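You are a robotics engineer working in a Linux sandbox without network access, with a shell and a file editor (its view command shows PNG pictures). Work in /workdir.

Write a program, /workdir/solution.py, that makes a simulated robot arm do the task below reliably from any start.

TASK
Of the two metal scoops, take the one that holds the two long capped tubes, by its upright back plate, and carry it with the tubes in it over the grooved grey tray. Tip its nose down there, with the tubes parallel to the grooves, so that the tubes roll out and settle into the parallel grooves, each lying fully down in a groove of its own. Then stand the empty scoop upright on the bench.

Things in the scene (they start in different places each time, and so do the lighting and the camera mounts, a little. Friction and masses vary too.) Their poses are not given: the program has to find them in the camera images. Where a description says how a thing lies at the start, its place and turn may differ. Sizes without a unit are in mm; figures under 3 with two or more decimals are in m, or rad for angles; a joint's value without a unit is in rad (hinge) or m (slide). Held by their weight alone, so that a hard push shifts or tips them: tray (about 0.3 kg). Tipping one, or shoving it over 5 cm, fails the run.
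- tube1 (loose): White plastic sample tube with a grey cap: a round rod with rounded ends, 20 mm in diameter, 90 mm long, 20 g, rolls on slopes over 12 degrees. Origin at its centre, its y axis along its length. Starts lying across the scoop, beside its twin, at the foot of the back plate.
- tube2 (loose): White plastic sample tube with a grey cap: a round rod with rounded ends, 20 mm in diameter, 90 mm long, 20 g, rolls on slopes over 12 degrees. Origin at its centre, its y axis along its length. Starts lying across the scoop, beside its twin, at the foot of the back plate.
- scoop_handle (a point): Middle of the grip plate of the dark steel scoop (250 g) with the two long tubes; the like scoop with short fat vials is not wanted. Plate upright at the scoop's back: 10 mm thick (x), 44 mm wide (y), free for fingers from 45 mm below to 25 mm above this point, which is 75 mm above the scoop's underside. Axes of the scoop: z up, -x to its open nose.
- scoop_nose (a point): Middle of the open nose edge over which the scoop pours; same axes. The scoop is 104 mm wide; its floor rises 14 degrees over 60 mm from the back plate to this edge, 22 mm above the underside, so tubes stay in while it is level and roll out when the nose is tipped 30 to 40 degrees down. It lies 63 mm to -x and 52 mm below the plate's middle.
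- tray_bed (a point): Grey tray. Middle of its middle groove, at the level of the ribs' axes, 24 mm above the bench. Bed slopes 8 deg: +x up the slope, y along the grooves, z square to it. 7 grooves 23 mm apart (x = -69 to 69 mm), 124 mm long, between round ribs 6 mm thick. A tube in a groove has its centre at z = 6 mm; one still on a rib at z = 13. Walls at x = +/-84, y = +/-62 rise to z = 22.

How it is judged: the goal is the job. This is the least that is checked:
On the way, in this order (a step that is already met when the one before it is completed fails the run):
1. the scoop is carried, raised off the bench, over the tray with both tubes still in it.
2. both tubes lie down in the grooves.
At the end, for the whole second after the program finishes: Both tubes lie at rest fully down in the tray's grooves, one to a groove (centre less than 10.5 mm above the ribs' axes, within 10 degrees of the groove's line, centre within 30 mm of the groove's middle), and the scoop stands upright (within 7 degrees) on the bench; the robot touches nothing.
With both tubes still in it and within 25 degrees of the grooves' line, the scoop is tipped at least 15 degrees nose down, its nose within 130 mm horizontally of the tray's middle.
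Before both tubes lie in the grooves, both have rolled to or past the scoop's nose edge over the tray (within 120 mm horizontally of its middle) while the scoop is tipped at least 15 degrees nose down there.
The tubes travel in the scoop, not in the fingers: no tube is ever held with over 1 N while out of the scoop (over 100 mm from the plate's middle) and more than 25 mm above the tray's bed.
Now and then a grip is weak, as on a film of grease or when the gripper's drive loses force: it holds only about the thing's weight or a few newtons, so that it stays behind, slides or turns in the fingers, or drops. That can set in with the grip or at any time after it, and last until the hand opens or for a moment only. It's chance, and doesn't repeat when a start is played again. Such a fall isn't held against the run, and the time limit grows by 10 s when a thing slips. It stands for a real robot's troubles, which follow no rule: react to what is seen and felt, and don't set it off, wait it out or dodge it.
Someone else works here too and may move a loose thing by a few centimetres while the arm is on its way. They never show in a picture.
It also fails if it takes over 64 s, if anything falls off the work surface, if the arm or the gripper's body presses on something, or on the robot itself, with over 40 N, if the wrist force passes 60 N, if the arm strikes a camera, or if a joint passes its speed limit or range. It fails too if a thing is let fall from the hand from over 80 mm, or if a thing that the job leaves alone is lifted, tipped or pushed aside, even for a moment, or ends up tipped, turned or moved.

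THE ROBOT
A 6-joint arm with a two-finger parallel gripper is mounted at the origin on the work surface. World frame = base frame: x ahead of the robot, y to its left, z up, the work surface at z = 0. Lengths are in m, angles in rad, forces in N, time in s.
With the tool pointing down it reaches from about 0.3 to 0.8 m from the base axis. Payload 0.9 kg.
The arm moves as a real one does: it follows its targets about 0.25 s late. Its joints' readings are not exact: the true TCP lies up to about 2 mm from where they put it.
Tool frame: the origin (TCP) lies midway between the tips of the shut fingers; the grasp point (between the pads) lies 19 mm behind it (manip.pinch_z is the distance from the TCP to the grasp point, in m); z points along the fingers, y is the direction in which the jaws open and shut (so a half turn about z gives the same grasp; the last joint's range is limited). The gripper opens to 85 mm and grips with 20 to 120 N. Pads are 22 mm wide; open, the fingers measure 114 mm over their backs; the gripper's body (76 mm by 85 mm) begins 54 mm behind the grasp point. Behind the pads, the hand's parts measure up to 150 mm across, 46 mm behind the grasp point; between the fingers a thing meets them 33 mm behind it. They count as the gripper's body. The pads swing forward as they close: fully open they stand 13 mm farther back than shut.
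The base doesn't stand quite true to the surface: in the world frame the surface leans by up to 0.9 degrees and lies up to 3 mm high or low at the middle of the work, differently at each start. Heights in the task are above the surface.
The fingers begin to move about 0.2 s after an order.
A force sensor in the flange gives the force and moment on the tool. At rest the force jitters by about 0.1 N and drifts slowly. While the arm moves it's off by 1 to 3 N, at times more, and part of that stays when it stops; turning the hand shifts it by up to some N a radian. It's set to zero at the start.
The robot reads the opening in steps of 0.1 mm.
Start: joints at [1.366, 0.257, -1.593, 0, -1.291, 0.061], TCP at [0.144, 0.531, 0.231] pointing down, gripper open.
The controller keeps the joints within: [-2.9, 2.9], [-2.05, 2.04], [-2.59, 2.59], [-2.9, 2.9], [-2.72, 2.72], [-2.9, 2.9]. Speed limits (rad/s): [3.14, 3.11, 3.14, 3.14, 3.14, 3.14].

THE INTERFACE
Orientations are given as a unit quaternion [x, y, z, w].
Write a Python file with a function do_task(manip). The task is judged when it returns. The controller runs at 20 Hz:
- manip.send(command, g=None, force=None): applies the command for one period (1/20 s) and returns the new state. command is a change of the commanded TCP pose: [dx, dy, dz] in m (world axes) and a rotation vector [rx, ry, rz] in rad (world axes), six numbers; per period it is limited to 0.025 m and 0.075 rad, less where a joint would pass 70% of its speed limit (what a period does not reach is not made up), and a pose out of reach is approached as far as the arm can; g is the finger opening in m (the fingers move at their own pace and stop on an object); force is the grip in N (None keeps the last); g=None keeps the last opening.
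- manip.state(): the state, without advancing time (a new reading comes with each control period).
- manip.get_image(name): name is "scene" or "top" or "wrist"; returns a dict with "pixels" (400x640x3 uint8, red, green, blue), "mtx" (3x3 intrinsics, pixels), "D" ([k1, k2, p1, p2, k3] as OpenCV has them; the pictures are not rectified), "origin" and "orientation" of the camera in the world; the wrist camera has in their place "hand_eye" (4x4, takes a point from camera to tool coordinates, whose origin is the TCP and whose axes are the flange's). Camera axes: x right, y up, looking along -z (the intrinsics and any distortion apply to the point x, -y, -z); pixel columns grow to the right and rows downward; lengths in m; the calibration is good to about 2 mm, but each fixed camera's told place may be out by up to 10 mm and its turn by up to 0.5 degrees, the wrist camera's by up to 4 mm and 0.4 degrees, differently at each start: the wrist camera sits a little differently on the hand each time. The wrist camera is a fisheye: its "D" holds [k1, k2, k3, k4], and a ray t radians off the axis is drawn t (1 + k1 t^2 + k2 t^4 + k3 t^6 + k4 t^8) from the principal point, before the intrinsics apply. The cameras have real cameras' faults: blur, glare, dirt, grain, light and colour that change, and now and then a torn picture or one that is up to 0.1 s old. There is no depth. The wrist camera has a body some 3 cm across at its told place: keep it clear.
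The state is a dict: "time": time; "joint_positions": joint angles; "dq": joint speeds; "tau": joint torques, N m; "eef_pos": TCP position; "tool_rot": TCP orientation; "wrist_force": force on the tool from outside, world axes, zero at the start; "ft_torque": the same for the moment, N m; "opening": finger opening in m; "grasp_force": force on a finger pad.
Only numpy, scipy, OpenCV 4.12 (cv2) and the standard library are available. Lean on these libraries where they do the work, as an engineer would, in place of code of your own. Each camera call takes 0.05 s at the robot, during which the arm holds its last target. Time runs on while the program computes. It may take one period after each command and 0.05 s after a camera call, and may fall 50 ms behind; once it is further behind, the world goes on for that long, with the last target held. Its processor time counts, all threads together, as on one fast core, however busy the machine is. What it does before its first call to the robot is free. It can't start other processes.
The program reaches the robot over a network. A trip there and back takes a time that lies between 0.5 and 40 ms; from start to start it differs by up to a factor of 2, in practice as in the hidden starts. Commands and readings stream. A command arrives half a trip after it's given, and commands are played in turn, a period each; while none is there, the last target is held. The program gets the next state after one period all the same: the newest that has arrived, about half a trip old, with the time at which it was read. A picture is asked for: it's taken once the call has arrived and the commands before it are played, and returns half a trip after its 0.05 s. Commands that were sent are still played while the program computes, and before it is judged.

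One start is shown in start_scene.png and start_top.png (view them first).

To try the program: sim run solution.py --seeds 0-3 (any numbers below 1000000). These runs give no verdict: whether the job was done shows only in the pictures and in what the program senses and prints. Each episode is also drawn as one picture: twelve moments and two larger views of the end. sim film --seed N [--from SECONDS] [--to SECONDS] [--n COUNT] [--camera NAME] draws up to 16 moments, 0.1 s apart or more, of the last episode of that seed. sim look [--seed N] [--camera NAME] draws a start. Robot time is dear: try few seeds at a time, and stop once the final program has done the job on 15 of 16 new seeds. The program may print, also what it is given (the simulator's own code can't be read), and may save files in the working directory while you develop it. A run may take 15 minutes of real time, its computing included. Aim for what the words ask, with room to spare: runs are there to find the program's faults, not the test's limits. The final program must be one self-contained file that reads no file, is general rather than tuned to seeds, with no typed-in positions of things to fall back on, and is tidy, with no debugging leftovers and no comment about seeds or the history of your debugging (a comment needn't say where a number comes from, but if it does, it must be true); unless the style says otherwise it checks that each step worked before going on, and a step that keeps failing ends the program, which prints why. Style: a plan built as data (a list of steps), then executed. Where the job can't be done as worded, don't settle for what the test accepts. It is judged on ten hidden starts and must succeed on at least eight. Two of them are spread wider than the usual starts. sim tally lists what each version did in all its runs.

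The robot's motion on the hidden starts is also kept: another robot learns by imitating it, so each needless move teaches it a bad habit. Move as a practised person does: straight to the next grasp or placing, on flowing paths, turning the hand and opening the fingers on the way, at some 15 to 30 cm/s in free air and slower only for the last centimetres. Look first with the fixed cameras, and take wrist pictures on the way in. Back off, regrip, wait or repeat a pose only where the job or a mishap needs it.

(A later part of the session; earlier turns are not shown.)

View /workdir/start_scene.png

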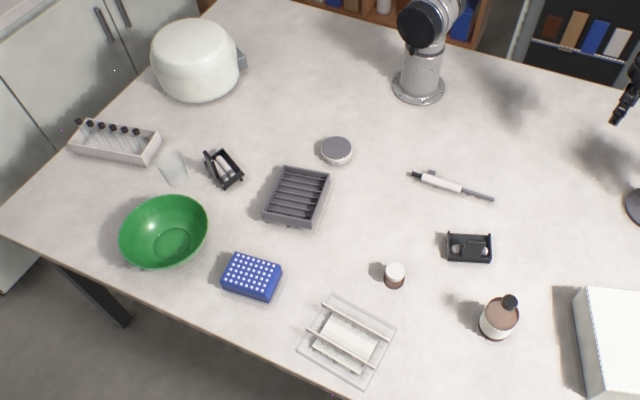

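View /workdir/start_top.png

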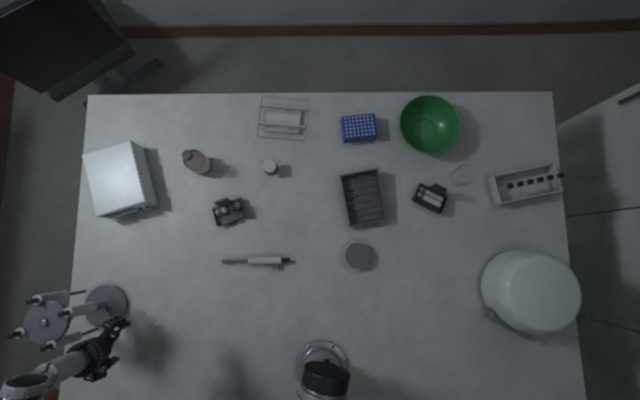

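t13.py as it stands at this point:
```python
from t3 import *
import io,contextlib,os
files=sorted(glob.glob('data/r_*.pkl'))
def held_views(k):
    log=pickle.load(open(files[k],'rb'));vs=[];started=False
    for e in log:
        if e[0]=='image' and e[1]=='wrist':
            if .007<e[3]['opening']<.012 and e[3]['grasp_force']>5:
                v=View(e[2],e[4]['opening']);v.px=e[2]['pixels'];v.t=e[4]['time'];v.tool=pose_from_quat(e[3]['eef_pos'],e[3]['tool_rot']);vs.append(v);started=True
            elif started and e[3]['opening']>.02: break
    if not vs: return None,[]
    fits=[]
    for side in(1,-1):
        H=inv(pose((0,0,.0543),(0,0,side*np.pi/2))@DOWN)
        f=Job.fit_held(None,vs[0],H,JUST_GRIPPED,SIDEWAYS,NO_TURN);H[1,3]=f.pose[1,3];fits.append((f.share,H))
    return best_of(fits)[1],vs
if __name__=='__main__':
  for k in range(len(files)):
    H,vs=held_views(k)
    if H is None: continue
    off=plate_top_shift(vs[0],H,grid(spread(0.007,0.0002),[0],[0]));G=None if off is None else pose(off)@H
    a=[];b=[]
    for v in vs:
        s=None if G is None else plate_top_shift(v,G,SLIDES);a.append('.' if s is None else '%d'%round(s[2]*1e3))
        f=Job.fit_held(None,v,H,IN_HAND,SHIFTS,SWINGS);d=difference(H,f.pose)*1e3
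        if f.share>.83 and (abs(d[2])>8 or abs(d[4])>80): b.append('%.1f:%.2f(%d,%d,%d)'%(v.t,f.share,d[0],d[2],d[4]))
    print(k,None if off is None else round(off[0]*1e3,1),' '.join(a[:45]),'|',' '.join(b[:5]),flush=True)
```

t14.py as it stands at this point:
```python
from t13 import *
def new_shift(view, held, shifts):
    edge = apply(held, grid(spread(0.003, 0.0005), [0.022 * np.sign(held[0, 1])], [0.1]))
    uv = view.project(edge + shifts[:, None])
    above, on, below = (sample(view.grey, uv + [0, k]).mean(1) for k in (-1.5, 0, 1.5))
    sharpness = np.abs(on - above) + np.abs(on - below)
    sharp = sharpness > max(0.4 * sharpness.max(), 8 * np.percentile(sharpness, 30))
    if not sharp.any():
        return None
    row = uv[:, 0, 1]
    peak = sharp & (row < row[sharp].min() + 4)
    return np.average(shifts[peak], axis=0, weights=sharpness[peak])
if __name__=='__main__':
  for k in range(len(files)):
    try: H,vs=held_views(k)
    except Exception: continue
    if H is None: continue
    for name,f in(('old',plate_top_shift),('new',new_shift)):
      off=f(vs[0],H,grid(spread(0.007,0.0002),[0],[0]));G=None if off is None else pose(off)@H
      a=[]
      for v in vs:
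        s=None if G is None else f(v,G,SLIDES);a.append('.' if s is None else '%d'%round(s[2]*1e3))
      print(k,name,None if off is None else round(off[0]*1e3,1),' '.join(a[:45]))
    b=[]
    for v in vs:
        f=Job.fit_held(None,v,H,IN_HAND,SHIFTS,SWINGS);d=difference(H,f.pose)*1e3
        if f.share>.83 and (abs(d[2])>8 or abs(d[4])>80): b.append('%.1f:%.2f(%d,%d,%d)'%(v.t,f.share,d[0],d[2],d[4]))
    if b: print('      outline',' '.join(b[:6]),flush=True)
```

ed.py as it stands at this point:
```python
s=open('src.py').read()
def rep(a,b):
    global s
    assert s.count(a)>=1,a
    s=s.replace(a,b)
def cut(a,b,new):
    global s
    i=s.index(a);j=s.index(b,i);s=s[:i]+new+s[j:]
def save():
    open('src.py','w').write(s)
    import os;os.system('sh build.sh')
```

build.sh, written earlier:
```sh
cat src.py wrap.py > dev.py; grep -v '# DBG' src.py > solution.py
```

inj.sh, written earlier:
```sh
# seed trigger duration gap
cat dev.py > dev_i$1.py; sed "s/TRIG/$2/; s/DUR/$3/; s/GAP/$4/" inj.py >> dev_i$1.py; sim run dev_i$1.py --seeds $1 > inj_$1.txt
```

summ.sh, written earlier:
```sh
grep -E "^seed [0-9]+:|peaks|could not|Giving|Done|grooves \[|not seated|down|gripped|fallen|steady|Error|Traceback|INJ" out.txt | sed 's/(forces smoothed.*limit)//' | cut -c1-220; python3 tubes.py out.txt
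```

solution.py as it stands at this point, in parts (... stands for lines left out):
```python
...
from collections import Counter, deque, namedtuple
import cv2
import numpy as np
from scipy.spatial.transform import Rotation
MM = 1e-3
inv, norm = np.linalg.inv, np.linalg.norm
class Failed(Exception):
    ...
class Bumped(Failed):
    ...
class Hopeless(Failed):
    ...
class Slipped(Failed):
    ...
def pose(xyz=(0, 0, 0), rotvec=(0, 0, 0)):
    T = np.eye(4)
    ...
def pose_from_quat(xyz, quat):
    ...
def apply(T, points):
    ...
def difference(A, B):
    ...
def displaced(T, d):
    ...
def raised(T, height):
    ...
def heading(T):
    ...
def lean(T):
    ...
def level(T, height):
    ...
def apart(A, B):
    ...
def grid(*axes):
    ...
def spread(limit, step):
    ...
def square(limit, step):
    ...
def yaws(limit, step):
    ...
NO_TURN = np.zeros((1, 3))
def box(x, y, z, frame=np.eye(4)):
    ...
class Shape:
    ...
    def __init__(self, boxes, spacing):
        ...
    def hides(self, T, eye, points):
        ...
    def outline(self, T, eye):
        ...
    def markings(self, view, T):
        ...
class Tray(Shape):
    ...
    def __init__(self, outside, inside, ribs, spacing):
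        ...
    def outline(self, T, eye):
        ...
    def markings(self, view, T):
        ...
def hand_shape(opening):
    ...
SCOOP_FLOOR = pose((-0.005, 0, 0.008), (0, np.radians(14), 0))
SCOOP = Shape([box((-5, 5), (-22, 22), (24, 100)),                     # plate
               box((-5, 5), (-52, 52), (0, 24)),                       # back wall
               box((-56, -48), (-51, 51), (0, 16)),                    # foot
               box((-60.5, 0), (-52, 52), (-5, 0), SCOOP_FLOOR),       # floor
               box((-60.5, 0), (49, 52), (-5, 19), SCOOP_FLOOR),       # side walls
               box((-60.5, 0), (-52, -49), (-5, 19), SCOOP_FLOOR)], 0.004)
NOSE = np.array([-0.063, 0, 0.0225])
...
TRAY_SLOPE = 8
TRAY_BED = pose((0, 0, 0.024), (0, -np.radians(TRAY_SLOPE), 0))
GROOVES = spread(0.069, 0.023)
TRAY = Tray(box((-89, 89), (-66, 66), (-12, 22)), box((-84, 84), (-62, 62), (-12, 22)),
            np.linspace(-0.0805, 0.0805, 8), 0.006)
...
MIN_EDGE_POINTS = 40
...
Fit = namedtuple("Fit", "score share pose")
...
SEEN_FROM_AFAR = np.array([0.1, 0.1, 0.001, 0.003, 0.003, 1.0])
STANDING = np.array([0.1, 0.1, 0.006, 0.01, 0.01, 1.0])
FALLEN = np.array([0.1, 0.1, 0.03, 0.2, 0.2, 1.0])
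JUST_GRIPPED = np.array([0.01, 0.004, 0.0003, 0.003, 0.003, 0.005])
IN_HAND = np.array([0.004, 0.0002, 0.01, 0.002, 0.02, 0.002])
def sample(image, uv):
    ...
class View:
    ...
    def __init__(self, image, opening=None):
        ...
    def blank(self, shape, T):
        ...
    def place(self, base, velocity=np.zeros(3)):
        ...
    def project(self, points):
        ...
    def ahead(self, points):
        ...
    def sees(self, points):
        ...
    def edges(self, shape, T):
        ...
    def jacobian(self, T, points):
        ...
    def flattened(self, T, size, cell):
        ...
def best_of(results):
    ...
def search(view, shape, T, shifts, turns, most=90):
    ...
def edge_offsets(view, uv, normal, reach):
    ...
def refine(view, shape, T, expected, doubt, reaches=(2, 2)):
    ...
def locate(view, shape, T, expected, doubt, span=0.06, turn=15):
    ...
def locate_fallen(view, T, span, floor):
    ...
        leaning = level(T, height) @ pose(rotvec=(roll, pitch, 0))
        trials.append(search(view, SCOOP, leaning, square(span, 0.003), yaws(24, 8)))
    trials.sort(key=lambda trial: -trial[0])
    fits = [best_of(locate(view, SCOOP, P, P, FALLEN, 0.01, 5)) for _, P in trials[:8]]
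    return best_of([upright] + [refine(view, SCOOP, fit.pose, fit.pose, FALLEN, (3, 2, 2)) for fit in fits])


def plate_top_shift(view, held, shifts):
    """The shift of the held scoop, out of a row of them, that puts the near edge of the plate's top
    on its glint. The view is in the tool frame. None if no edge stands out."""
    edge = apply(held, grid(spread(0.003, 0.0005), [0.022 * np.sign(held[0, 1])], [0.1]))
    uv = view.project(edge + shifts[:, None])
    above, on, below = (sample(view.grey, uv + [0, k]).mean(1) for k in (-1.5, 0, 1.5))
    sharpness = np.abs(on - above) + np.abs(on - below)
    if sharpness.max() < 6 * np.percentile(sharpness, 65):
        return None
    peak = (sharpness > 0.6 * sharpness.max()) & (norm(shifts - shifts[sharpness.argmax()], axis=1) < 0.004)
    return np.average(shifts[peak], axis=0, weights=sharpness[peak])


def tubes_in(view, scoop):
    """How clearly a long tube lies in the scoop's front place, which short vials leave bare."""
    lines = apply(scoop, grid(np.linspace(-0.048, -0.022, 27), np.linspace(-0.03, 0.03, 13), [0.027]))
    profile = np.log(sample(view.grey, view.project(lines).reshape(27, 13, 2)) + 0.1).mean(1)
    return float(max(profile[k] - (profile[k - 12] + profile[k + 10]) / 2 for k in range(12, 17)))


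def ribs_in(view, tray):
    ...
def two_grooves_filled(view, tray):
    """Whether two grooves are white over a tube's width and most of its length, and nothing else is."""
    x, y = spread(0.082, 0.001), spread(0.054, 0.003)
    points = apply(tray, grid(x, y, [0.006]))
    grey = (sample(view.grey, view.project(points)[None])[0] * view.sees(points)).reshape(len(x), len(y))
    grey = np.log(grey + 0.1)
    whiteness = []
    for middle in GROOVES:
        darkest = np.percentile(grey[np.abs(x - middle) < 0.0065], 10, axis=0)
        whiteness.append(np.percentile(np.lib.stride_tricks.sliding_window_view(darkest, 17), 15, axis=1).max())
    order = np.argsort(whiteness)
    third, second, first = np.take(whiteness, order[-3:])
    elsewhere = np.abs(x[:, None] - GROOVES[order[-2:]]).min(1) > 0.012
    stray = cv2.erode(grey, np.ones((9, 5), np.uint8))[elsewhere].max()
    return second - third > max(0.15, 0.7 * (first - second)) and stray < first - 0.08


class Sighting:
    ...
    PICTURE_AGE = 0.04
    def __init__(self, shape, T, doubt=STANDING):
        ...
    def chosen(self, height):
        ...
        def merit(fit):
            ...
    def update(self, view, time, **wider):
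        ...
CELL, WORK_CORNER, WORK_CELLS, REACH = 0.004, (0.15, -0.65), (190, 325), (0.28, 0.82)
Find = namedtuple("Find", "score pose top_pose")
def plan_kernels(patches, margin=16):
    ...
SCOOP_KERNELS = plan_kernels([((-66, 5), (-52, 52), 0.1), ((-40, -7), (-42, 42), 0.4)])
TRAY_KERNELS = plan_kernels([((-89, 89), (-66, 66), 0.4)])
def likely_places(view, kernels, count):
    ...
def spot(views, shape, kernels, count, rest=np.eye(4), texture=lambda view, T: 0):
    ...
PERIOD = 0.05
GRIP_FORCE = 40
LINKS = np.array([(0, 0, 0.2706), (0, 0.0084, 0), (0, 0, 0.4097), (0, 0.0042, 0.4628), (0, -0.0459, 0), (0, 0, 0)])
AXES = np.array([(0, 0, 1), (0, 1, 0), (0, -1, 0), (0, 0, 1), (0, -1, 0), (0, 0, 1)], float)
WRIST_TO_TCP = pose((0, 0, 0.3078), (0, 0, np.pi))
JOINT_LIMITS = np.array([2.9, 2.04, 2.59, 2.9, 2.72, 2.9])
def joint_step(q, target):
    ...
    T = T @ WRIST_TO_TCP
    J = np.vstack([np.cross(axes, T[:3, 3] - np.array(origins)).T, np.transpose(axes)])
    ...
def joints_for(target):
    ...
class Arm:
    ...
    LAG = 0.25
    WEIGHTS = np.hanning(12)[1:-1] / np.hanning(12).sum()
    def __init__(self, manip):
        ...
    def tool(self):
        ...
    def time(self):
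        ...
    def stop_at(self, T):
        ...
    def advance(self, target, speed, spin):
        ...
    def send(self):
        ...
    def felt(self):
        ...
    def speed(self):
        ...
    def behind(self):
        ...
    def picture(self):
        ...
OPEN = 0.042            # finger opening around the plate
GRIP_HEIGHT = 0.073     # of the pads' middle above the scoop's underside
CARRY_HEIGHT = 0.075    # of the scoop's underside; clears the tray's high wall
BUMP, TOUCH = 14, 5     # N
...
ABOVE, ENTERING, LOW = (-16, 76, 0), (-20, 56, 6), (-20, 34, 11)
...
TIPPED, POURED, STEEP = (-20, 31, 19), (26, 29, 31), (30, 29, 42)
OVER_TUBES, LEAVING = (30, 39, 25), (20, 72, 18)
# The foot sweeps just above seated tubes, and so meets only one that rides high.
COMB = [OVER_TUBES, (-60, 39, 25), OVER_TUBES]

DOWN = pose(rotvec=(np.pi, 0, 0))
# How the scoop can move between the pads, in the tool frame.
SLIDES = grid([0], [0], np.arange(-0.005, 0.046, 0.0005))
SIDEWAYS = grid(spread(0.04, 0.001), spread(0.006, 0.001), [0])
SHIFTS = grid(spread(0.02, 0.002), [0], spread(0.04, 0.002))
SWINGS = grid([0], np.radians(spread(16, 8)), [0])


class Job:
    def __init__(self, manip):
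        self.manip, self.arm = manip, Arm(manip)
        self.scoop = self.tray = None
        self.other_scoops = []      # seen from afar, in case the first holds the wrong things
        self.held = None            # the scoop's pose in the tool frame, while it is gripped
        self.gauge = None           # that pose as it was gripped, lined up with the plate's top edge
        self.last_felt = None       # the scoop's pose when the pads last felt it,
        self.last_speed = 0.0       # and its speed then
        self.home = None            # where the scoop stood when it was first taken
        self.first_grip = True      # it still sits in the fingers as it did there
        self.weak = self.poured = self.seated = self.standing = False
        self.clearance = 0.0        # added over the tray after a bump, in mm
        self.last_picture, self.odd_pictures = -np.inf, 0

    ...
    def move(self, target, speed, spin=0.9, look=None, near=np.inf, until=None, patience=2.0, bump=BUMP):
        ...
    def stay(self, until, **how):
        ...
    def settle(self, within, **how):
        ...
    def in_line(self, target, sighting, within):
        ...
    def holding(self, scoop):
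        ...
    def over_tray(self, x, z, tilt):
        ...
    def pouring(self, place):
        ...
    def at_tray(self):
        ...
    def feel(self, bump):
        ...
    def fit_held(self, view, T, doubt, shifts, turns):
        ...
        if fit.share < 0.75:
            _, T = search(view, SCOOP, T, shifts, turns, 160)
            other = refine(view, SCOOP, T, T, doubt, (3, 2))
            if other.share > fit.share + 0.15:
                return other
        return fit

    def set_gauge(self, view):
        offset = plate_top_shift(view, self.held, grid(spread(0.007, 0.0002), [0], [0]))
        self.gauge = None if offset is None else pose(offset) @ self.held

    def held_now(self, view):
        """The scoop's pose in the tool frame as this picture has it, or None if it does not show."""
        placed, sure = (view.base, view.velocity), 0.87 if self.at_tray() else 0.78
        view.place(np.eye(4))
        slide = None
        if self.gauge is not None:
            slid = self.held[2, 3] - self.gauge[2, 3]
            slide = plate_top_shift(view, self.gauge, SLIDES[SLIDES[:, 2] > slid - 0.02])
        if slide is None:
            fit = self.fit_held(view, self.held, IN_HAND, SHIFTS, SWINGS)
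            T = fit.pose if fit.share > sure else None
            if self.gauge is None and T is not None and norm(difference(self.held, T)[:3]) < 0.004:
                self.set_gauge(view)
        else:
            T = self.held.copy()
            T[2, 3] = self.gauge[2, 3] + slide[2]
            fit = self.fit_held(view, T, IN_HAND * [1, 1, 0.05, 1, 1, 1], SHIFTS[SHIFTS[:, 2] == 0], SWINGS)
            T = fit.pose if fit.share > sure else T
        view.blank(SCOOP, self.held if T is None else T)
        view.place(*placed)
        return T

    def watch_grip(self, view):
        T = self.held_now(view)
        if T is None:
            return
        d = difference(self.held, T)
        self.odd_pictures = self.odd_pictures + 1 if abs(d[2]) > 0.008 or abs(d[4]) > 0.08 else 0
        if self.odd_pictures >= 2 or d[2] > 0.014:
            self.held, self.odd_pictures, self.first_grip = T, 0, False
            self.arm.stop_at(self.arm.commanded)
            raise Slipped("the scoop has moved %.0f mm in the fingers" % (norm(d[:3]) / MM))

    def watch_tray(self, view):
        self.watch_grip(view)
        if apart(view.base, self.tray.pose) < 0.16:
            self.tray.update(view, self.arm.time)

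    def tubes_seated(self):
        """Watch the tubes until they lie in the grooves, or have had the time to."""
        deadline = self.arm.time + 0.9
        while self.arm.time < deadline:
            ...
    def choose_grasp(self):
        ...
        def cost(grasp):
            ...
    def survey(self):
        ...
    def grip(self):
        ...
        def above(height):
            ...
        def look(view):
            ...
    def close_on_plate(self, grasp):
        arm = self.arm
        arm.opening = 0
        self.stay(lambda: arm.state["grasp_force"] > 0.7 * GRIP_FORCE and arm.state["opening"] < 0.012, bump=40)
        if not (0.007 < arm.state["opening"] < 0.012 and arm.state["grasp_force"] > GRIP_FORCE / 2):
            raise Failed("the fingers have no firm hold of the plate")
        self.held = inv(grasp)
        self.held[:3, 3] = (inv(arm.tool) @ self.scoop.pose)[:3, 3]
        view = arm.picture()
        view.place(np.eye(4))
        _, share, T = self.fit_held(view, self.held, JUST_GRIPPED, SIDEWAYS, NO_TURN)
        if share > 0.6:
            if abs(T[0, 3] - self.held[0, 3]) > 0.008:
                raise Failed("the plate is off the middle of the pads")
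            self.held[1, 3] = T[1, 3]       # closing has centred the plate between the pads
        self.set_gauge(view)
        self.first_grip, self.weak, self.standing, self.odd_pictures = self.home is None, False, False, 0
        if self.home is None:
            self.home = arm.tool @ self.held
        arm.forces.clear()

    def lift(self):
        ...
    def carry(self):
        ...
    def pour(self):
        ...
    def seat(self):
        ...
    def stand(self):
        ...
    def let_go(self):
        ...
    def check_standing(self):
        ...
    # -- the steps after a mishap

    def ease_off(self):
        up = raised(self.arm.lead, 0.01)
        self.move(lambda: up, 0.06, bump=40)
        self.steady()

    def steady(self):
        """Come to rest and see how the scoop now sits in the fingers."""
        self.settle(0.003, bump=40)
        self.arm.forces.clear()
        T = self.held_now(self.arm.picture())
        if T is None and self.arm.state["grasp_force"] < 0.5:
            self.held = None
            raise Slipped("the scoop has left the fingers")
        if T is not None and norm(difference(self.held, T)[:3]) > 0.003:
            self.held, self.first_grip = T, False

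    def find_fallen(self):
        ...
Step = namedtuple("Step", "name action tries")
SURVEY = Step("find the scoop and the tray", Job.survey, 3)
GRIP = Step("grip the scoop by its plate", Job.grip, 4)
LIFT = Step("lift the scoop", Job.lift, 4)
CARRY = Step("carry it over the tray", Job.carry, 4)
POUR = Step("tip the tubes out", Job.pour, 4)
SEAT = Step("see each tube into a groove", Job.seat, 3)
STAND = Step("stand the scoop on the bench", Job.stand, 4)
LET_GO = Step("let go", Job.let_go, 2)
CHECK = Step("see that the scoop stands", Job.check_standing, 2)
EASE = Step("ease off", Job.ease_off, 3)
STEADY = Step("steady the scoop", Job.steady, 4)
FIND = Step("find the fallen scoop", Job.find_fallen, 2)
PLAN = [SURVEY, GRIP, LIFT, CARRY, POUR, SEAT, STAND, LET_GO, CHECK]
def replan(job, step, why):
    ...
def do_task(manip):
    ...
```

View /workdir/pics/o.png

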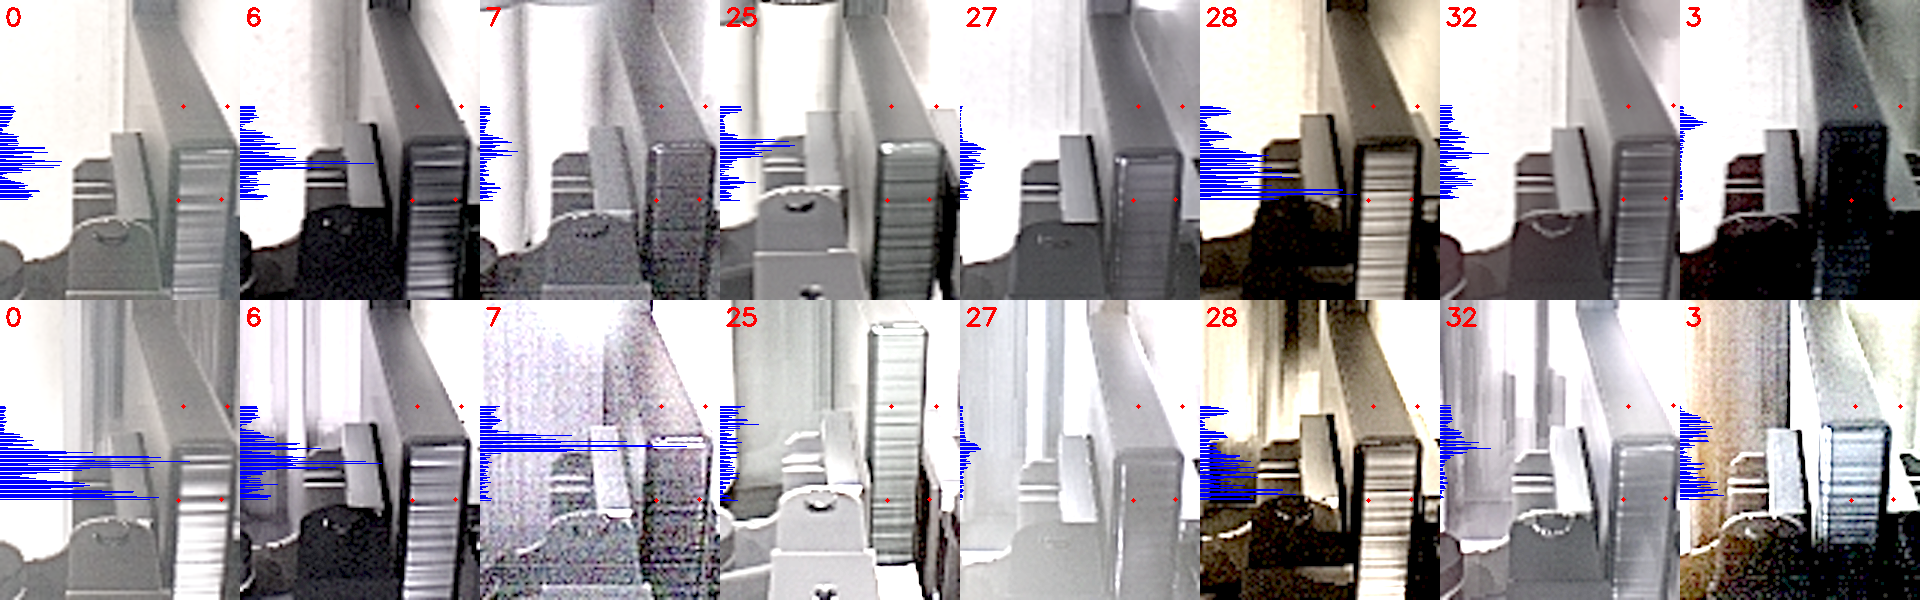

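```bash
cd /workdir && cat > t14.py <<'E'
from t13 import *
def plate_top(view, held, A, B, pc):
    depths = np.arange(-0.015, 0.05, 0.0005)
    edge = apply(held, grid(spread(0.003, 0.0005), [0.022 * np.sign(held[0, 1])], [0.1]))
    uv = view.project(edge + grid([0], [0], depths)[:, None])
    above, on, below = (sample(view.grey, uv + [0, k]).mean(1) for k in (-1.5, 0, 1.5))
    sharpness = np.abs(on - above) + np.abs(on - below)
    sharp = depths[sharpness > max(A * sharpness.max(), B * np.percentile(sharpness, pc))]
    return sharp.max() if len(sharp) else None
for k in range(len(files)):
    try: H,vs=held_views(k)
    except Exception: continue
    if H is None: continue
    for par in((.3,7,25),):
      r=[plate_top(v,H,*par) for v in vs]
      print(k,' '.join('.' if s is None else '%d'%round(s*1e3) for s in r[:50]))
E
python3 t14.py
```

```text
0 4 4 4 6 4 3 2 2 1 3 3 1 1 1 1 1 1 1 1 1 1 1 1 1 1 1 3
1 3 3 3 3 3 3 3 3 3 3 3 3 3 3 3 3 3 3 3 3 3 3 3 3
2 4 4 4 5 5 5 5 5 4 4 4 4 4 4 4 4 4 4 4 4 5 5 5 5
3 15 15 15 15 15 14 15 14 14 14 12 12 14 14 12 15 15 14 10 15 14 14 14 15
4 0 0 0 0 0 0 0 0 2 2 3 3 3 3 2 2 0
5 3 3 3 3 3 4 4 4 4 3 3 3 3 3 3 3 4 4 4 4
6 4 4 4 4 4 -1 -1 4 4 4 4 4 4 4 4 4 4 4 4 6 6 6 6 6 4 4
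7 6 6 4 7 . 7 . . 4 . 7 7 7 7 7 7 7 7 7 7 7 7 7 7 7 7 7 7 7 7 7 7 7 7 . 7
8 8 8 8 8 8 8 8 8 8 8 8 8 8 8 8 8
9 3 3 3 3 3 3 3 3 3 3 3 3 3 3 3 3 3 3 4 4
10 4 4 4 8 8 8 8 8 8 8 8 8 8 8 8 8 8 8 8 8
11 -1 -1 -1 0 0 0 0 1 1 2 2 2 2 2 3 3 3 3 3 3 1 1
12 5 5 5 5 5 5 6 6 6 6 6 5 5 6 6 6 6 6 6 6 6 6
13 3 3 3 4 4 4 4 4 4 3 3 3 5 3 5 3 4 3 4 4
14 3 3 3 3 3 3 3 3 3 3 3 3 3 4 4 4 4 3 3 3 3 3
15 3 3 3 3 3 3 3 3 3 3 3 4 3 3 3 4 5 5 33 3 3 4 4 3
16 4 4 4 4 4 4 4 4 4 4 4 6 6 6 4 6 4
17 5 5 4
19 8 8 8 8 8 8 8 8 7 25 24 25 25 24 24 24 24
20 3 3 3 3 3 3 3 3 3 3 3 3 3 3 30 30 30 30 29 29 29 29 29 29 29 29 29 30 30 30 30 30 30 30
21 1 1 1 1 1 1 1 1 1 2 2 2 3 2 4 4 4 4 47 2
22 4 4 4 4 4
23 8 8 8 8 8 8 8 8 8 43 43 43 43 43 43 43 42 42 42 42 42 42
24 5 5 5 5 5 5 5 5 5 5 5 5 5 5 38 38 38 38 38 38 38 38 38 38 38 38 38 38 38 38 38 38 38 38 38
25 5 5 5 6 6 6 6 6 6 6 5 5 5 13 13 13 11 . . . . . 11 11 . . . . . .
26 0 0 0 0 0 0 0 0 1 2 3
27 3 3 4 . 4 2 4 2 4 3 4 4 3 3 . 2 . 2 4 4 4 3 4 3 5
28 2 2 2 2 2 2 2 1 1 7 8 8 8 0 3 4 4 4 4 4 4 4 2 2 2
29 -2 -2 -2 -2 -2 -2 -2 -2 -2 -2 -2 -2 -2 -2 -2 -2 -2 -2 -2 -2 -2 -2 -2 -2 -2 -2 -2 -2 -2 -2 -2 -2 -2
30 -1 -1 -1 -1 -1 -1 -1 -1 -1 -1 -1 -1 -1 -1 -1 -1 -1 -1 -1 -1 -1 -1 -1 -1 -1 -1 -1 -1 -1 -1 -1 -1 -1 -1 -1 -1 -1 -1 -1 -1 -1 -1 -1 -1 -1 -1 -1 -1
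31 0 0 0 0 0 0 0 1 1 1 0 0 0 0 0 0 0 0 1 1 1 1 1 1 1 1 1 1 1 1 1 1 1 1 1 1 1 1 1 1 1 1 1 1 1 1 1 1 1
32 8 8 8 8 9 9 9 4 4 6 8 8 9 8 8 9 8 8 8 4 4 4 8
```

```bash
cd /workdir && cat > t16.py <<'E'
from t13 import *
depths = np.arange(-0.015, 0.05, 0.0005)
def prof(view, held):
    edge = apply(held, grid(spread(0.003, 0.0005), [0.022 * np.sign(held[0, 1])], [0.1]))
    uv = view.project(edge + grid([0], [0], depths)[:, None])
    return [sample(view.grey, uv + [0, k]).mean(1) for k in (-1.5, 0, 1.5)]
D={}
for k in range(len(files)):
    try: H,vs=held_views(k)
    except Exception: continue
    if H is not None: D[k]=np.array([prof(v,H) for v in vs])
pickle.dump(D,open('prof.pkl','wb'))
E
python3 t16.py; cat > t17.py <<'E'
import pickle,numpy as np,itertools
D=pickle.load(open('prof.pkl','rb'));depths=np.arange(-15,50,.5)
def read(p,A,B,pc,lg,w):
    if lg: p=np.log(p+lg)
    s=np.abs(p[1]-p[0])+np.abs(p[1]-p[2])
    m=s>max(A*s.max(),B*np.percentile(s,pc))
    if not m.any(): return np.nan
    m&=depths>depths[m].max()-w
    return np.average(depths[m],weights=s[m])
res=[]
for par in itertools.product((.2,.3,.4,.5,.6),(6,8,11),(25,40),(0,.1),(.1,3,6)):
    dev=[];pair=[]
    for k,P in D.items():
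        if k in(10,19,20,23,24,25):continue
        r=np.array([read(p,*par) for p in P]);z=r[np.isfinite(r)][:1]
        d=np.abs(r-z) if len(z) else r;dev+=list(d);pair+=list(np.minimum(d[1:],d[:-1]))
    dev=np.array(dev);res.append((np.nanmax(pair),np.nanpercentile(dev,95),np.mean(np.isnan(dev)),np.sum(dev>8),par))
for r in sorted(res,key=lambda r:r[0]+r[1]+20*r[2])[:10]: print(np.round(r[:4],2),r[4])
par=sorted(res,key=lambda r:r[0]+r[1]+20*r[2])[0][4]
for k in(10,19,20,23,24,25,28,32): print(k,np.round([read(p,*par) for p in D[k]]))
E
python3 t17.py 2>/dev/null
```

```text
[3.19 2.42 0.   2.  ] (0.3, 6, 25, 0.1, 6)
[3.19 2.54 0.02 1.  ] (0.3, 8, 25, 0.1, 6)
[4. 2. 0. 2.] (0.3, 6, 25, 0.1, 0.1)
[3.83 2.56 0.   2.  ] (0.3, 6, 25, 0.1, 3)
[3.83 2.56 0.02 1.  ] (0.3, 8, 25, 0.1, 3)
[3.83 2.6  0.02 0.  ] (0.3, 6, 40, 0.1, 3)
[4.   2.5  0.02 1.  ] (0.3, 8, 25, 0.1, 0.1)
[4.   2.5  0.02 0.  ] (0.3, 6, 40, 0.1, 0.1)
[3.66 2.64 0.03 0.  ] (0.3, 8, 40, 0.1, 6)
[4.13 2.52 0.02 0.  ] (0.3, 6, 40, 0.1, 6)
10 [1. 1. 1. 6. 6. 5. 6. 5. 5. 5. 5. 5. 6. 6. 6. 5. 5. 5. 5. 6.]
19 [ 5.  5.  5.  5.  6.  6.  5.  5.  5. 22. 22. 22. 22. 21. 22. 21. 22.]
20 [-0. -0. -1. -0.  0. -0.  0.  0.  0.  1.  0.  0.  0.  0. 27. 27. 27. 27.
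 27. 27. 27. 27. 27. 27. 27. 27. 27. 27. 27. 27. 27. 27. 27. 27.]
23 [ 5.  5.  5.  5.  5.  5.  5.  5.  5. 40. 40. 40. 40. 40. 40. 40. 39. 39.
 39. 39. 39. 40.]
24 [ 2.  2.  1.  2.  2.  2.  2.  2.  2.  3.  2.  2.  2.  2. 35. 36. 36. 36.
 36. 36. 35. 35. 35. 35. 35. 35. 35. 35. 35. 35. 35. 35. 35. 36. 36.]
25 [ 3.  3.  3.  3.  3.  3.  3.  3.  3.  3.  3.  3.  3. 12. 12. 12. 12. 11.
 11. 11. 11. 11. 11. 11. nan nan nan nan nan nan]
28 [ 5.  5.  5.  5.  4.  5.  5. -1.  4.  5.  6.  5.  5.  4.  4.  4.  4.  4.
  3.  4.  4.  2.  1.  4.  4.]
32 [5. 5. 5. 5. 6. 6. 6. 3. 3. 3. 5. 5. 5. 5. 5. 5. 5. 5. 6. 2. 2. 2. 6.]
```

```bash
cd /workdir && python3 - <<'E'
from ed import *
s=open('src.py').read()
def between(a,b): i=s.index(a); return s[i:s.index(b,i)]
rep(between('def plate_top_shift','def tubes_in'),'''def plate_top_depth(view, held):
    """How far the plate's top lies below where the pose held has it, or None if it does not show.
    The view is in the tool frame. The plate's side is smooth, so its top is the lowest sharp line."""
    depths = np.arange(-0.015, 0.05, 0.0005)
    edge = apply(held, grid(spread(0.003, 0.0005), [0.022 * np.sign(held[0, 1])], [0.1]))
    uv = view.project(edge + grid([0], [0], depths)[:, None])
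    above, on, below = (np.log(sample(view.grey, uv + [0, k]).mean(1) + 0.1) for k in (-1.5, 0, 1.5))
    sharpness = np.abs(on - above) + np.abs(on - below)
    sharp = sharpness > max(0.3 * sharpness.max(), 6 * np.percentile(sharpness, 25))
    if not sharp.any():
        return None
    lowest = sharp & (depths > depths[sharp].max() - 0.006)
    return np.average(depths[lowest], weights=sharpness[lowest])


''')
rep('SLIDES = grid([0], [0], np.arange(-0.005, 0.046, 0.0005))\n','')
rep("# that pose as it was gripped, lined up with the plate's top edge","# that pose as it was gripped, and the depth of the plate's top then")
rep(between('    def set_gauge','    def watch_tray'),'''    def set_gauge(self, view):
        depth = plate_top_depth(view, self.held)
        self.gauge = None if depth is None else (self.held, depth)

    def held_now(self, view):
        """The scoop's pose in the tool frame as this picture has it, or None if it does not show."""
        placed, sure = (view.base, view.velocity), 0.87 if self.at_tray() else 0.78
        view.place(np.eye(4))
        depth = None if self.gauge is None else plate_top_depth(view, self.gauge[0])
        if depth is None:
            # Against the dark tray the outline can seem to rise, which the scoop does not do by itself.
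            fit = self.fit_held(view, self.held, IN_HAND, SHIFTS, SWINGS)
            T = fit.pose if fit.share > sure and fit.pose[2, 3] > self.held[2, 3] - 0.004 else None
            if self.gauge is None and T is not None and norm(difference(self.held, T)[:3]) < 0.004:
                self.set_gauge(view)
        else:
            (gripped, depth_then), T = self.gauge, self.held.copy()
            T[2, 3] = gripped[2, 3] + depth - depth_then
            fit = self.fit_held(view, T, IN_HAND * [1, 1, 0.05, 1, 1, 1], SHIFTS[SHIFTS[:, 2] == 0], SWINGS)
            T = fit.pose if fit.share > sure else T
        print("%.2f held %.2f" % (self.arm.time, fit.share), depth is not None, None if T is None else np.round(difference(self.held, T) / MM, 1), self.arm.state["opening"], round(self.arm.state["grasp_force"]), np.round(self.arm.state["wrist_force"], 1), "tilt %.1f" % lean(placed[0] @ self.held))  # DBG
        view.blank(SCOOP, self.held if T is None else T)
        view.place(*placed)
        return T

    def watch_grip(self, view):
        """Stop if two pictures running show that the scoop has moved in the fingers."""
        T = self.held_now(view)
        if T is None:
            return
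        d = difference(self.held, T)
        if abs(d[2]) < 0.008 and abs(d[4]) < 0.08:
            self.suspect = None
        elif self.suspect is None or norm(difference(self.suspect, T)[:3]) > max(0.008, norm(d[:3]) / 2):
            self.suspect, self.last_picture = T, -np.inf    # look again at once
        else:
            self.held, self.suspect, self.first_grip = T, None, False
            self.arm.stop_at(self.arm.commanded)
            raise Slipped("the scoop has moved %.0f mm in the fingers" % (norm(d[:3]) / MM))

''')
rep("        self.last_picture, self.odd_pictures = -np.inf, 0\n","        self.suspect = None         # a changed pose in the fingers that only one picture has shown\n        self.last_picture = -np.inf\n")
rep("self.first_grip, self.weak, self.standing, self.odd_pictures = self.home is None, False, False, 0","self.first_grip, self.weak, self.standing, self.suspect = self.home is None, False, False, None")
save()
E
grep -n "odd_pictures\|plate_top_shift\|SLIDES" src.py; cat inj.sh; grep -n "def steady" -A14 src.py
```

```text
# seed trigger duration gap
cat dev.py > dev_i$1.py; sed "s/TRIG/$2/; s/DUR/$3/; s/GAP/$4/" inj.py >> dev_i$1.py; sim run dev_i$1.py --seeds $1 > inj_$1.txt
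945:    def steady(self):
946-        """Come to rest and see how the scoop now sits in the fingers."""
947-        self.settle(0.003, bump=40)
948-        self.arm.forces.clear()
949-        T = self.held_now(self.arm.picture())
950-        print("steady", None if T is None else np.round(difference(self.held, T) / MM, 1))  # DBG
951-        if T is None and self.arm.state["grasp_force"] < 0.5:
952-            self.held = None
953-            raise Slipped("the scoop has left the fingers")
954-        if T is not None and norm(difference(self.held, T)[:3]) > 0.003:
955-            self.held, self.first_grip = T, False
956-
957-    def find_fallen(self):
958-        arm, self.scoop = self.arm, Sighting(SCOOP, self.last_felt)
959-        self.let_go()
```

```bash
cd /workdir && sed -i 's/norm(difference(self.held, T)\[:3\]) > 0.003:/norm(difference(self.held, T)[:3]) > 0.005:/' src.py && sh build.sh; cat inj.py; tail -n 14 dev_i10.py; tail -n 14 dev_i11.py | grep -i "if \|gap"
```

```text

_send0 = _Proxy.send
def _send(s, c, g=None, force=None):
    st = s.m.state()
    if not hasattr(s, 't0'): s.t0 = s.t1 = None; s.peak = 0
    if s.t0 is None and g == 0 and st['grasp_force'] > 25: s.t0 = st['time']
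    if s.t0 is not None and s.t1 is None:
        T = pose_from_quat(st['eef_pos'], st['tool_rot']); tilt = 180 - lean(T); dt = st['time'] - s.t0; s.peak = max(s.peak, tilt); peak = s.peak; z = T[2, 3]
        if TRIG: s.t1 = st['time']; print('INJ at', s.t1)
    if s.t1 is not None and st['time'] < s.t1 + DUR and g == 0: g = GAP
    return _send0(s, c, g, force)
_Proxy.send = _send
def fmt(T):
    return "(%.1f %.1f %.1f | %.1f %.1f %.1f)" % (*T[:3, 3] / MM, *Rotation.from_matrix(T[:3, :3]).as_euler("xyz", degrees=True))

_send0 = _Proxy.send
def _send(s, c, g=None, force=None):
    st = s.m.state()
    if not hasattr(s, 't0'): s.t0 = s.t1 = None; s.peak = 0
    if s.t0 is None and g == 0 and st['grasp_force'] > 25: s.t0 = st['time']
    if s.t0 is not None and s.t1 is None:
        T = pose_from_quat(st['eef_pos'], st['tool_rot']); tilt = 180 - lean(T); dt = st['time'] - s.t0; s.peak = max(s.peak, tilt); peak = s.peak; z = T[2, 3]
        if tilt>5: s.t1 = st['time']; print('INJ at', s.t1)
    if s.t1 is not None and st['time'] < s.t1 + 0.5 and g == 0: g = 0.012
    return _send0(s, c, g, force)
_Proxy.send = _send
    if not hasattr(s, 't0'): s.t0 = s.t1 = None; s.peak = 0
    if s.t0 is None and g == 0 and st['grasp_force'] > 25: s.t0 = st['time']
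    if s.t0 is not None and s.t1 is None:
        if tilt>18: s.t1 = st['time']; print('INJ at', s.t1)
    if s.t1 is not None and st['time'] < s.t1 + 1.8 and g == 0: g = 0.0115
```

```bash
cd /workdir && sh inj.sh 10 "tilt>5" 0.5 0.012; sim run dev.py --seeds 103 > o103.txt; cat inj_10.txt o103.txt > out.txt; sh summ.sh; grep held out.txt | cut -c1-75
```

View /workdir/pics/o.png

```text
seed 10: ran (21.15 s, 1.02 s of it while the program computed)
  peaks : {'wrist_N': 18.81, 'joint_speed': 0.44}
    gripped 0.94 [-0.1 -2.1 -0.1  1.1 -0.2 -1.2] [ 0.  -0.6  1.2  0.   0.   0. ]
    INJ at 8.5167
    8.8 s: could not tip the tubes out: the grip has gone weak
    steady [ 0.   0.  27.6  0.   0.   0. ]
    11.6 s: could not carry it over the tray: the wrist felt 16 N
    steady [ 0.  0. -1.  0.  0.  0.]
    grooves [-0.96 -0.01  0.06 -0.65 -2.3  -2.3  -2.3 ] stray 0.58 margin 0.64
    down [ 0.4  0.2 -5.4  0.5 -0.2  0.2] [ 0.  -2.   3.5]
    Done: the tubes lie in the grooves and the scoop stands on the bench.
seed 103: ran (17.32 s, 1.12 s of it while the program computed)
  peaks : {'wrist_N': 5.39, 'joint_speed': 0.25}; upsets: ['tray was moved 18 mm at 7.7 s']
    gripped 0.94 [-0.1  1.9 -0.  -0.  -0.4 -1.5] [1.3 0.3 1.1 0.  0.  0. ]
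    grooves [-0.74 -0.71  0.17 -0.39 -2.3  -2.3  -2.3 ] stray 0.73 margin 0.32
    grooves [-0.73 -0.7   0.17 -0.38 -2.3  -2.3  -2.3 ] stray 0.75 margin 0.33
    grooves [-0.74 -0.71  0.17 -0.2  -2.3  -2.3  -2.3 ] stray 0.75 margin 0.51
    down [ 0.2  0.3  0.8 -1.  -0.4  0. ] [-4.7 -0.6 -2.8]
    Done: the tubes lie in the grooves and the scoop stands on the bench.
    6.33 held 0.93 True [-0.2 -0.  -0.3  0.5 -2.9 -0.4] 0.009504 41 [ 0.6 -
    6.65 held 0.92 True [-0.3  0.   0.3  0.5 -4.  -0.2] 0.009504 40 [-0.3 -
    6.96 held 0.93 True [-0.3  0.1  0.3  0.5 -5.2 -0.2] 0.009504 40 [-0.1 -
    7.27 held 0.92 True [-0.3  0.1  0.4  0.5 -4.2 -0.3] 0.009504 40 [-0.6 -
    7.58 held 0.89 True [-0.5  0.   1.   0.4 -2.9  0.1] 0.009504 40 [-2.2 -
    7.89 held 0.83 True [0.  0.  1.1 0.  0.  0. ] 0.009504 40 [-0.9 -0.7 -4
    8.21 held 0.88 True [ 0.6  0.1  0.2 -0.2 14.3 -0. ] 0.009504 40 [-1.4 -
    8.52 held 0.86 True [0. 0. 0. 0. 0. 0.] 0.009504 40 [-0.1 -0.6 -3.6] ti
    10.93 held 0.47 True [ 0.   0.  27.6  0.   0.   0. ] 0.011232 42 [-2.3 
    11.04 held 0.47 True [ 0.  0. -0.  0.  0.  0.] 0.011232 42 [-2.6 -1.  1
    11.36 held 0.48 True [0. 0. 0. 0. 0. 0.] 0.011232 40 [-0.9  0.5 16.4] t
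    12.28 held 0.61 True [ 0.  0. -1.  0.  0.  0.] 0.009216 39 [ 0.2 -1.4 -
    12.38 held 0.61 True [ 0.  0. -1.  0.  0.  0.] 0.009216 39 [ 0.2 -0.9 -
    12.70 held 0.62 True [ 0.  0. -1.  0.  0.  0.] 0.009216 39 [ 0.7 -1.1 -
    13.01 held 0.81 True [ 0.  0. -1.  0.  0.  0.] 0.009216 39 [ 0.3  0.  -
    13.32 held 0.58 True [ 0.  0. -1.  0.  0.  0.] 0.009216 39 [ 0.5 -0.6 -
    14.57 held 0.65 True [ 0.   0.  -1.6  0.   0.   0. ] 0.009216 41 [ 0.4 
    14.68 held 0.65 True [ 0.   0.  -1.6  0.   0.   0. ] 0.009216 41 [ 0.4 
    15.00 held 0.65 True [ 0.   0.  -1.6  0.   0.   0. ] 0.009216 41 [ 0.4 
    15.31 held 0.70 True [ 0.   0.  -1.5  0.   0.   0. ] 0.009216 41 [-0.6 
    15.62 held 0.80 True [ 0.   0.  -1.1  0.   0.   0. ] 0.009216 41 [-0.8 
    15.93 held 0.87 True [ 0.  -0.2 -1.4  0.5 -0.3 -0.6] 0.009216 41 [ 0.3 
    6.38 held 0.95 True [-0.2  0.  -0.2 -0.  -8.9 -0.1] 0.009504 42 [-4.4 -
    6.68 held 0.95 True [-0.2  0.  -0.1 -0.  -9.  -0.1] 0.009504 41 [-5.  -
    6.98 held 0.94 True [-0.2  0.  -0.1 -0.  -8.6 -0.1] 0.009504 41 [-5.1  
    7.29 held 0.95 True [-0.3  0.1  0.  -0.  -9.1 -0. ] 0.009504 41 [-3.7  
    7.59 held 0.95 True [-0.2  0.1  0.  -0.  -9.2 -0. ] 0.009504 41 [-5.2 -
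    7.89 held 0.95 True [-0.2  0.1 -0.  -0.  -9.1  0. ] 0.009504 41 [-6.   
    8.19 held 0.87 True [ 2.2  0.  -0.1 -0.   3.8  0. ] 0.009504 41 [-5.9  
    8.47 held 0.73 True [ 0.   0.  -0.1  0.   0.   0. ] 0.009504 41 [-4.9 -
    8.78 held 0.80 True [ 0.   0.  -0.5  0.   0.   0. ] 0.009504 41 [-3.2 -
    9.07 held 0.73 True [ 0.   0.  -0.5  0.   0.   0. ] 0.009504 41 [-3.8  
    9.38 held 0.75 True [ 0.   0.  -0.3  0.   0.   0. ] 0.009504 41 [-5.7  
    9.68 held 0.78 True [ 0.   0.  -0.3  0.   0.   0. ] 0.009504 41 [-4.9  
    9.98 held 0.80 True [ 0.   0.  -0.3  0.   0.   0. ] 0.009504 41 [-3.7 -
    11.14 held 0.73 True [ 0.   0.  -1.6  0.   0.   0. ] 0.009504 43 [-4.6 
    11.39 held 0.75 True [0.  0.  0.2 0.  0.  0. ] 0.009504 43 [-5.4  0.4 -
    11.49 held 0.78 True [ 0.  0. -1.  0.  0.  0.] 0.009504 43 [-5.2 -0.  -
    11.80 held 0.74 True [0.  0.  0.2 0.  0.  0. ] 0.009504 43 [-5.7 -1.4 -
    12.10 held 0.77 True [0.  0.  0.1 0.  0.  0. ] 0.009504 43 [-4.1 -1.2 -
    12.40 held 0.79 True [0.  0.  0.2 0.  0.  0. ] 0.009504 43 [-4.2  0.3 -
    12.71 held 0.71 True [ 0.   0.  -0.6  0.   0.   0. ] 0.009504 43 [-4.6 
    13.01 held 0.89 True [-0.2  0.1 -0.2 -0.  -3.5  0.3] 0.009504 43 [-4.3 
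    13.31 held 0.89 True [-0.3  0.1 -0.2 -0.  -5.9  0.3] 0.009504 43 [-3.1
```

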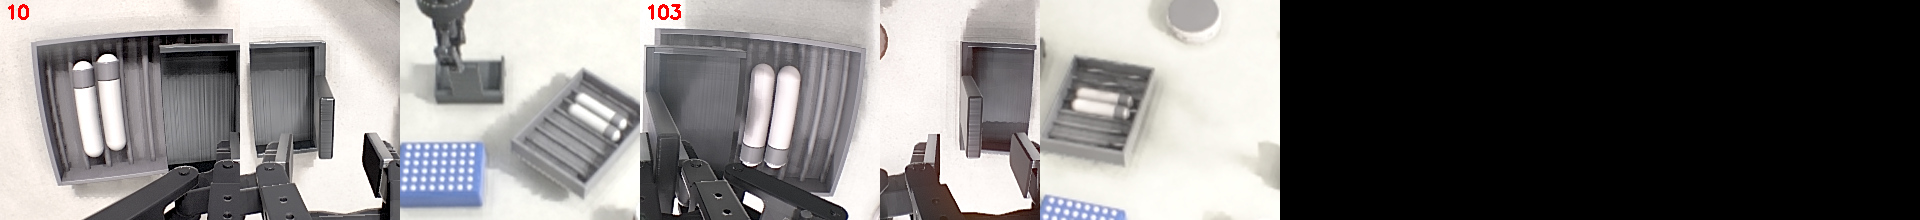

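```bash
cd /workdir && sed -i 's/max(0.15, 0.7 \* (first - second))/max(0.15, 0.5 * (first - second))/' src.py && sh build.sh && md5sum solution.py && cat > ends.py <<'E'
import sys,re,cv2,numpy as np
out=[]
for f,seed in re.findall(r'picture: (\S+_(\d+)\.png)',open(sys.argv[1]).read()):
    im=cv2.imread(f);t=im[815:1035,680:1120];w=im[800:990,240:360]
    nm=lambda a:(255*(a/np.percentile(a,98)).clip(0,1)**.75).astype(np.uint8)
    a=np.hstack([nm(cv2.resize(t,(760,380),interpolation=cv2.INTER_CUBIC)),nm(cv2.resize(w,(240,380)))]);cv2.putText(a,seed,(5,25),0,.9,(0,0,255),2);out.append(a)
out+=[out[0]*0]*(len(out)%2)
cv2.imwrite('pics/o.png',np.vstack([np.hstack(out[i:i+2]) for i in range(0,len(out),2)]))
E
sim run solution.py --seeds 200-205 > f1.txt; sed 's/(forces smoothed.*limit)//' f1.txt | grep -v "printed\|drawn"; python3 ends.py f1.txt
```

View /workdir/pics/o.png

```text
3ef92171706b8f4862234286030e2d82  solution.py
seed 200: ran (15.74 s, 1.2 s of it while the program computed)
  peaks : {'wrist_N': 4.9, 'joint_speed': 0.28}
    Done: the tubes lie in the grooves and the scoop stands on the bench.
seed 201: ran (17.15 s, 1.4 s of it while the program computed)
  peaks : {'wrist_N': 7.65, 'joint_speed': 0.27}
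    Done: the tubes lie in the grooves and the scoop stands on the bench.
seed 202: ran (15.46 s, 0.44 s of it while the program computed)
  peaks : {'wrist_N': 5.23, 'joint_speed': 0.28}
    Done: the tubes lie in the grooves and the scoop stands on the bench.
seed 203: ran (15.06 s, 0.6 s of it while the program computed)
  peaks : {'wrist_N': 12.74, 'joint_speed': 0.27}; upsets: ['tray was moved 23 mm at 6.4 s']
    Done: the tubes lie in the grooves and the scoop stands on the bench.
seed 204: ran (19.55 s, 1.47 s of it while the program computed)
  peaks : {'wrist_N': 9.91, 'joint_speed': 0.28}
    5.2 s: could not grip the scoop by its plate: this scoop does not hold the two long tubes
    Done: the tubes lie in the grooves and the scoop stands on the bench.
seed 205: ran (16.01 s, 1.21 s of it while the program computed)
  peaks : {'wrist_N': 7.44, 'joint_speed': 0.28}; upsets: ['tray was moved 21 mm at 6.6 s']
    Done: the tubes lie in the grooves and the scoop stands on the bench.
6 run
```

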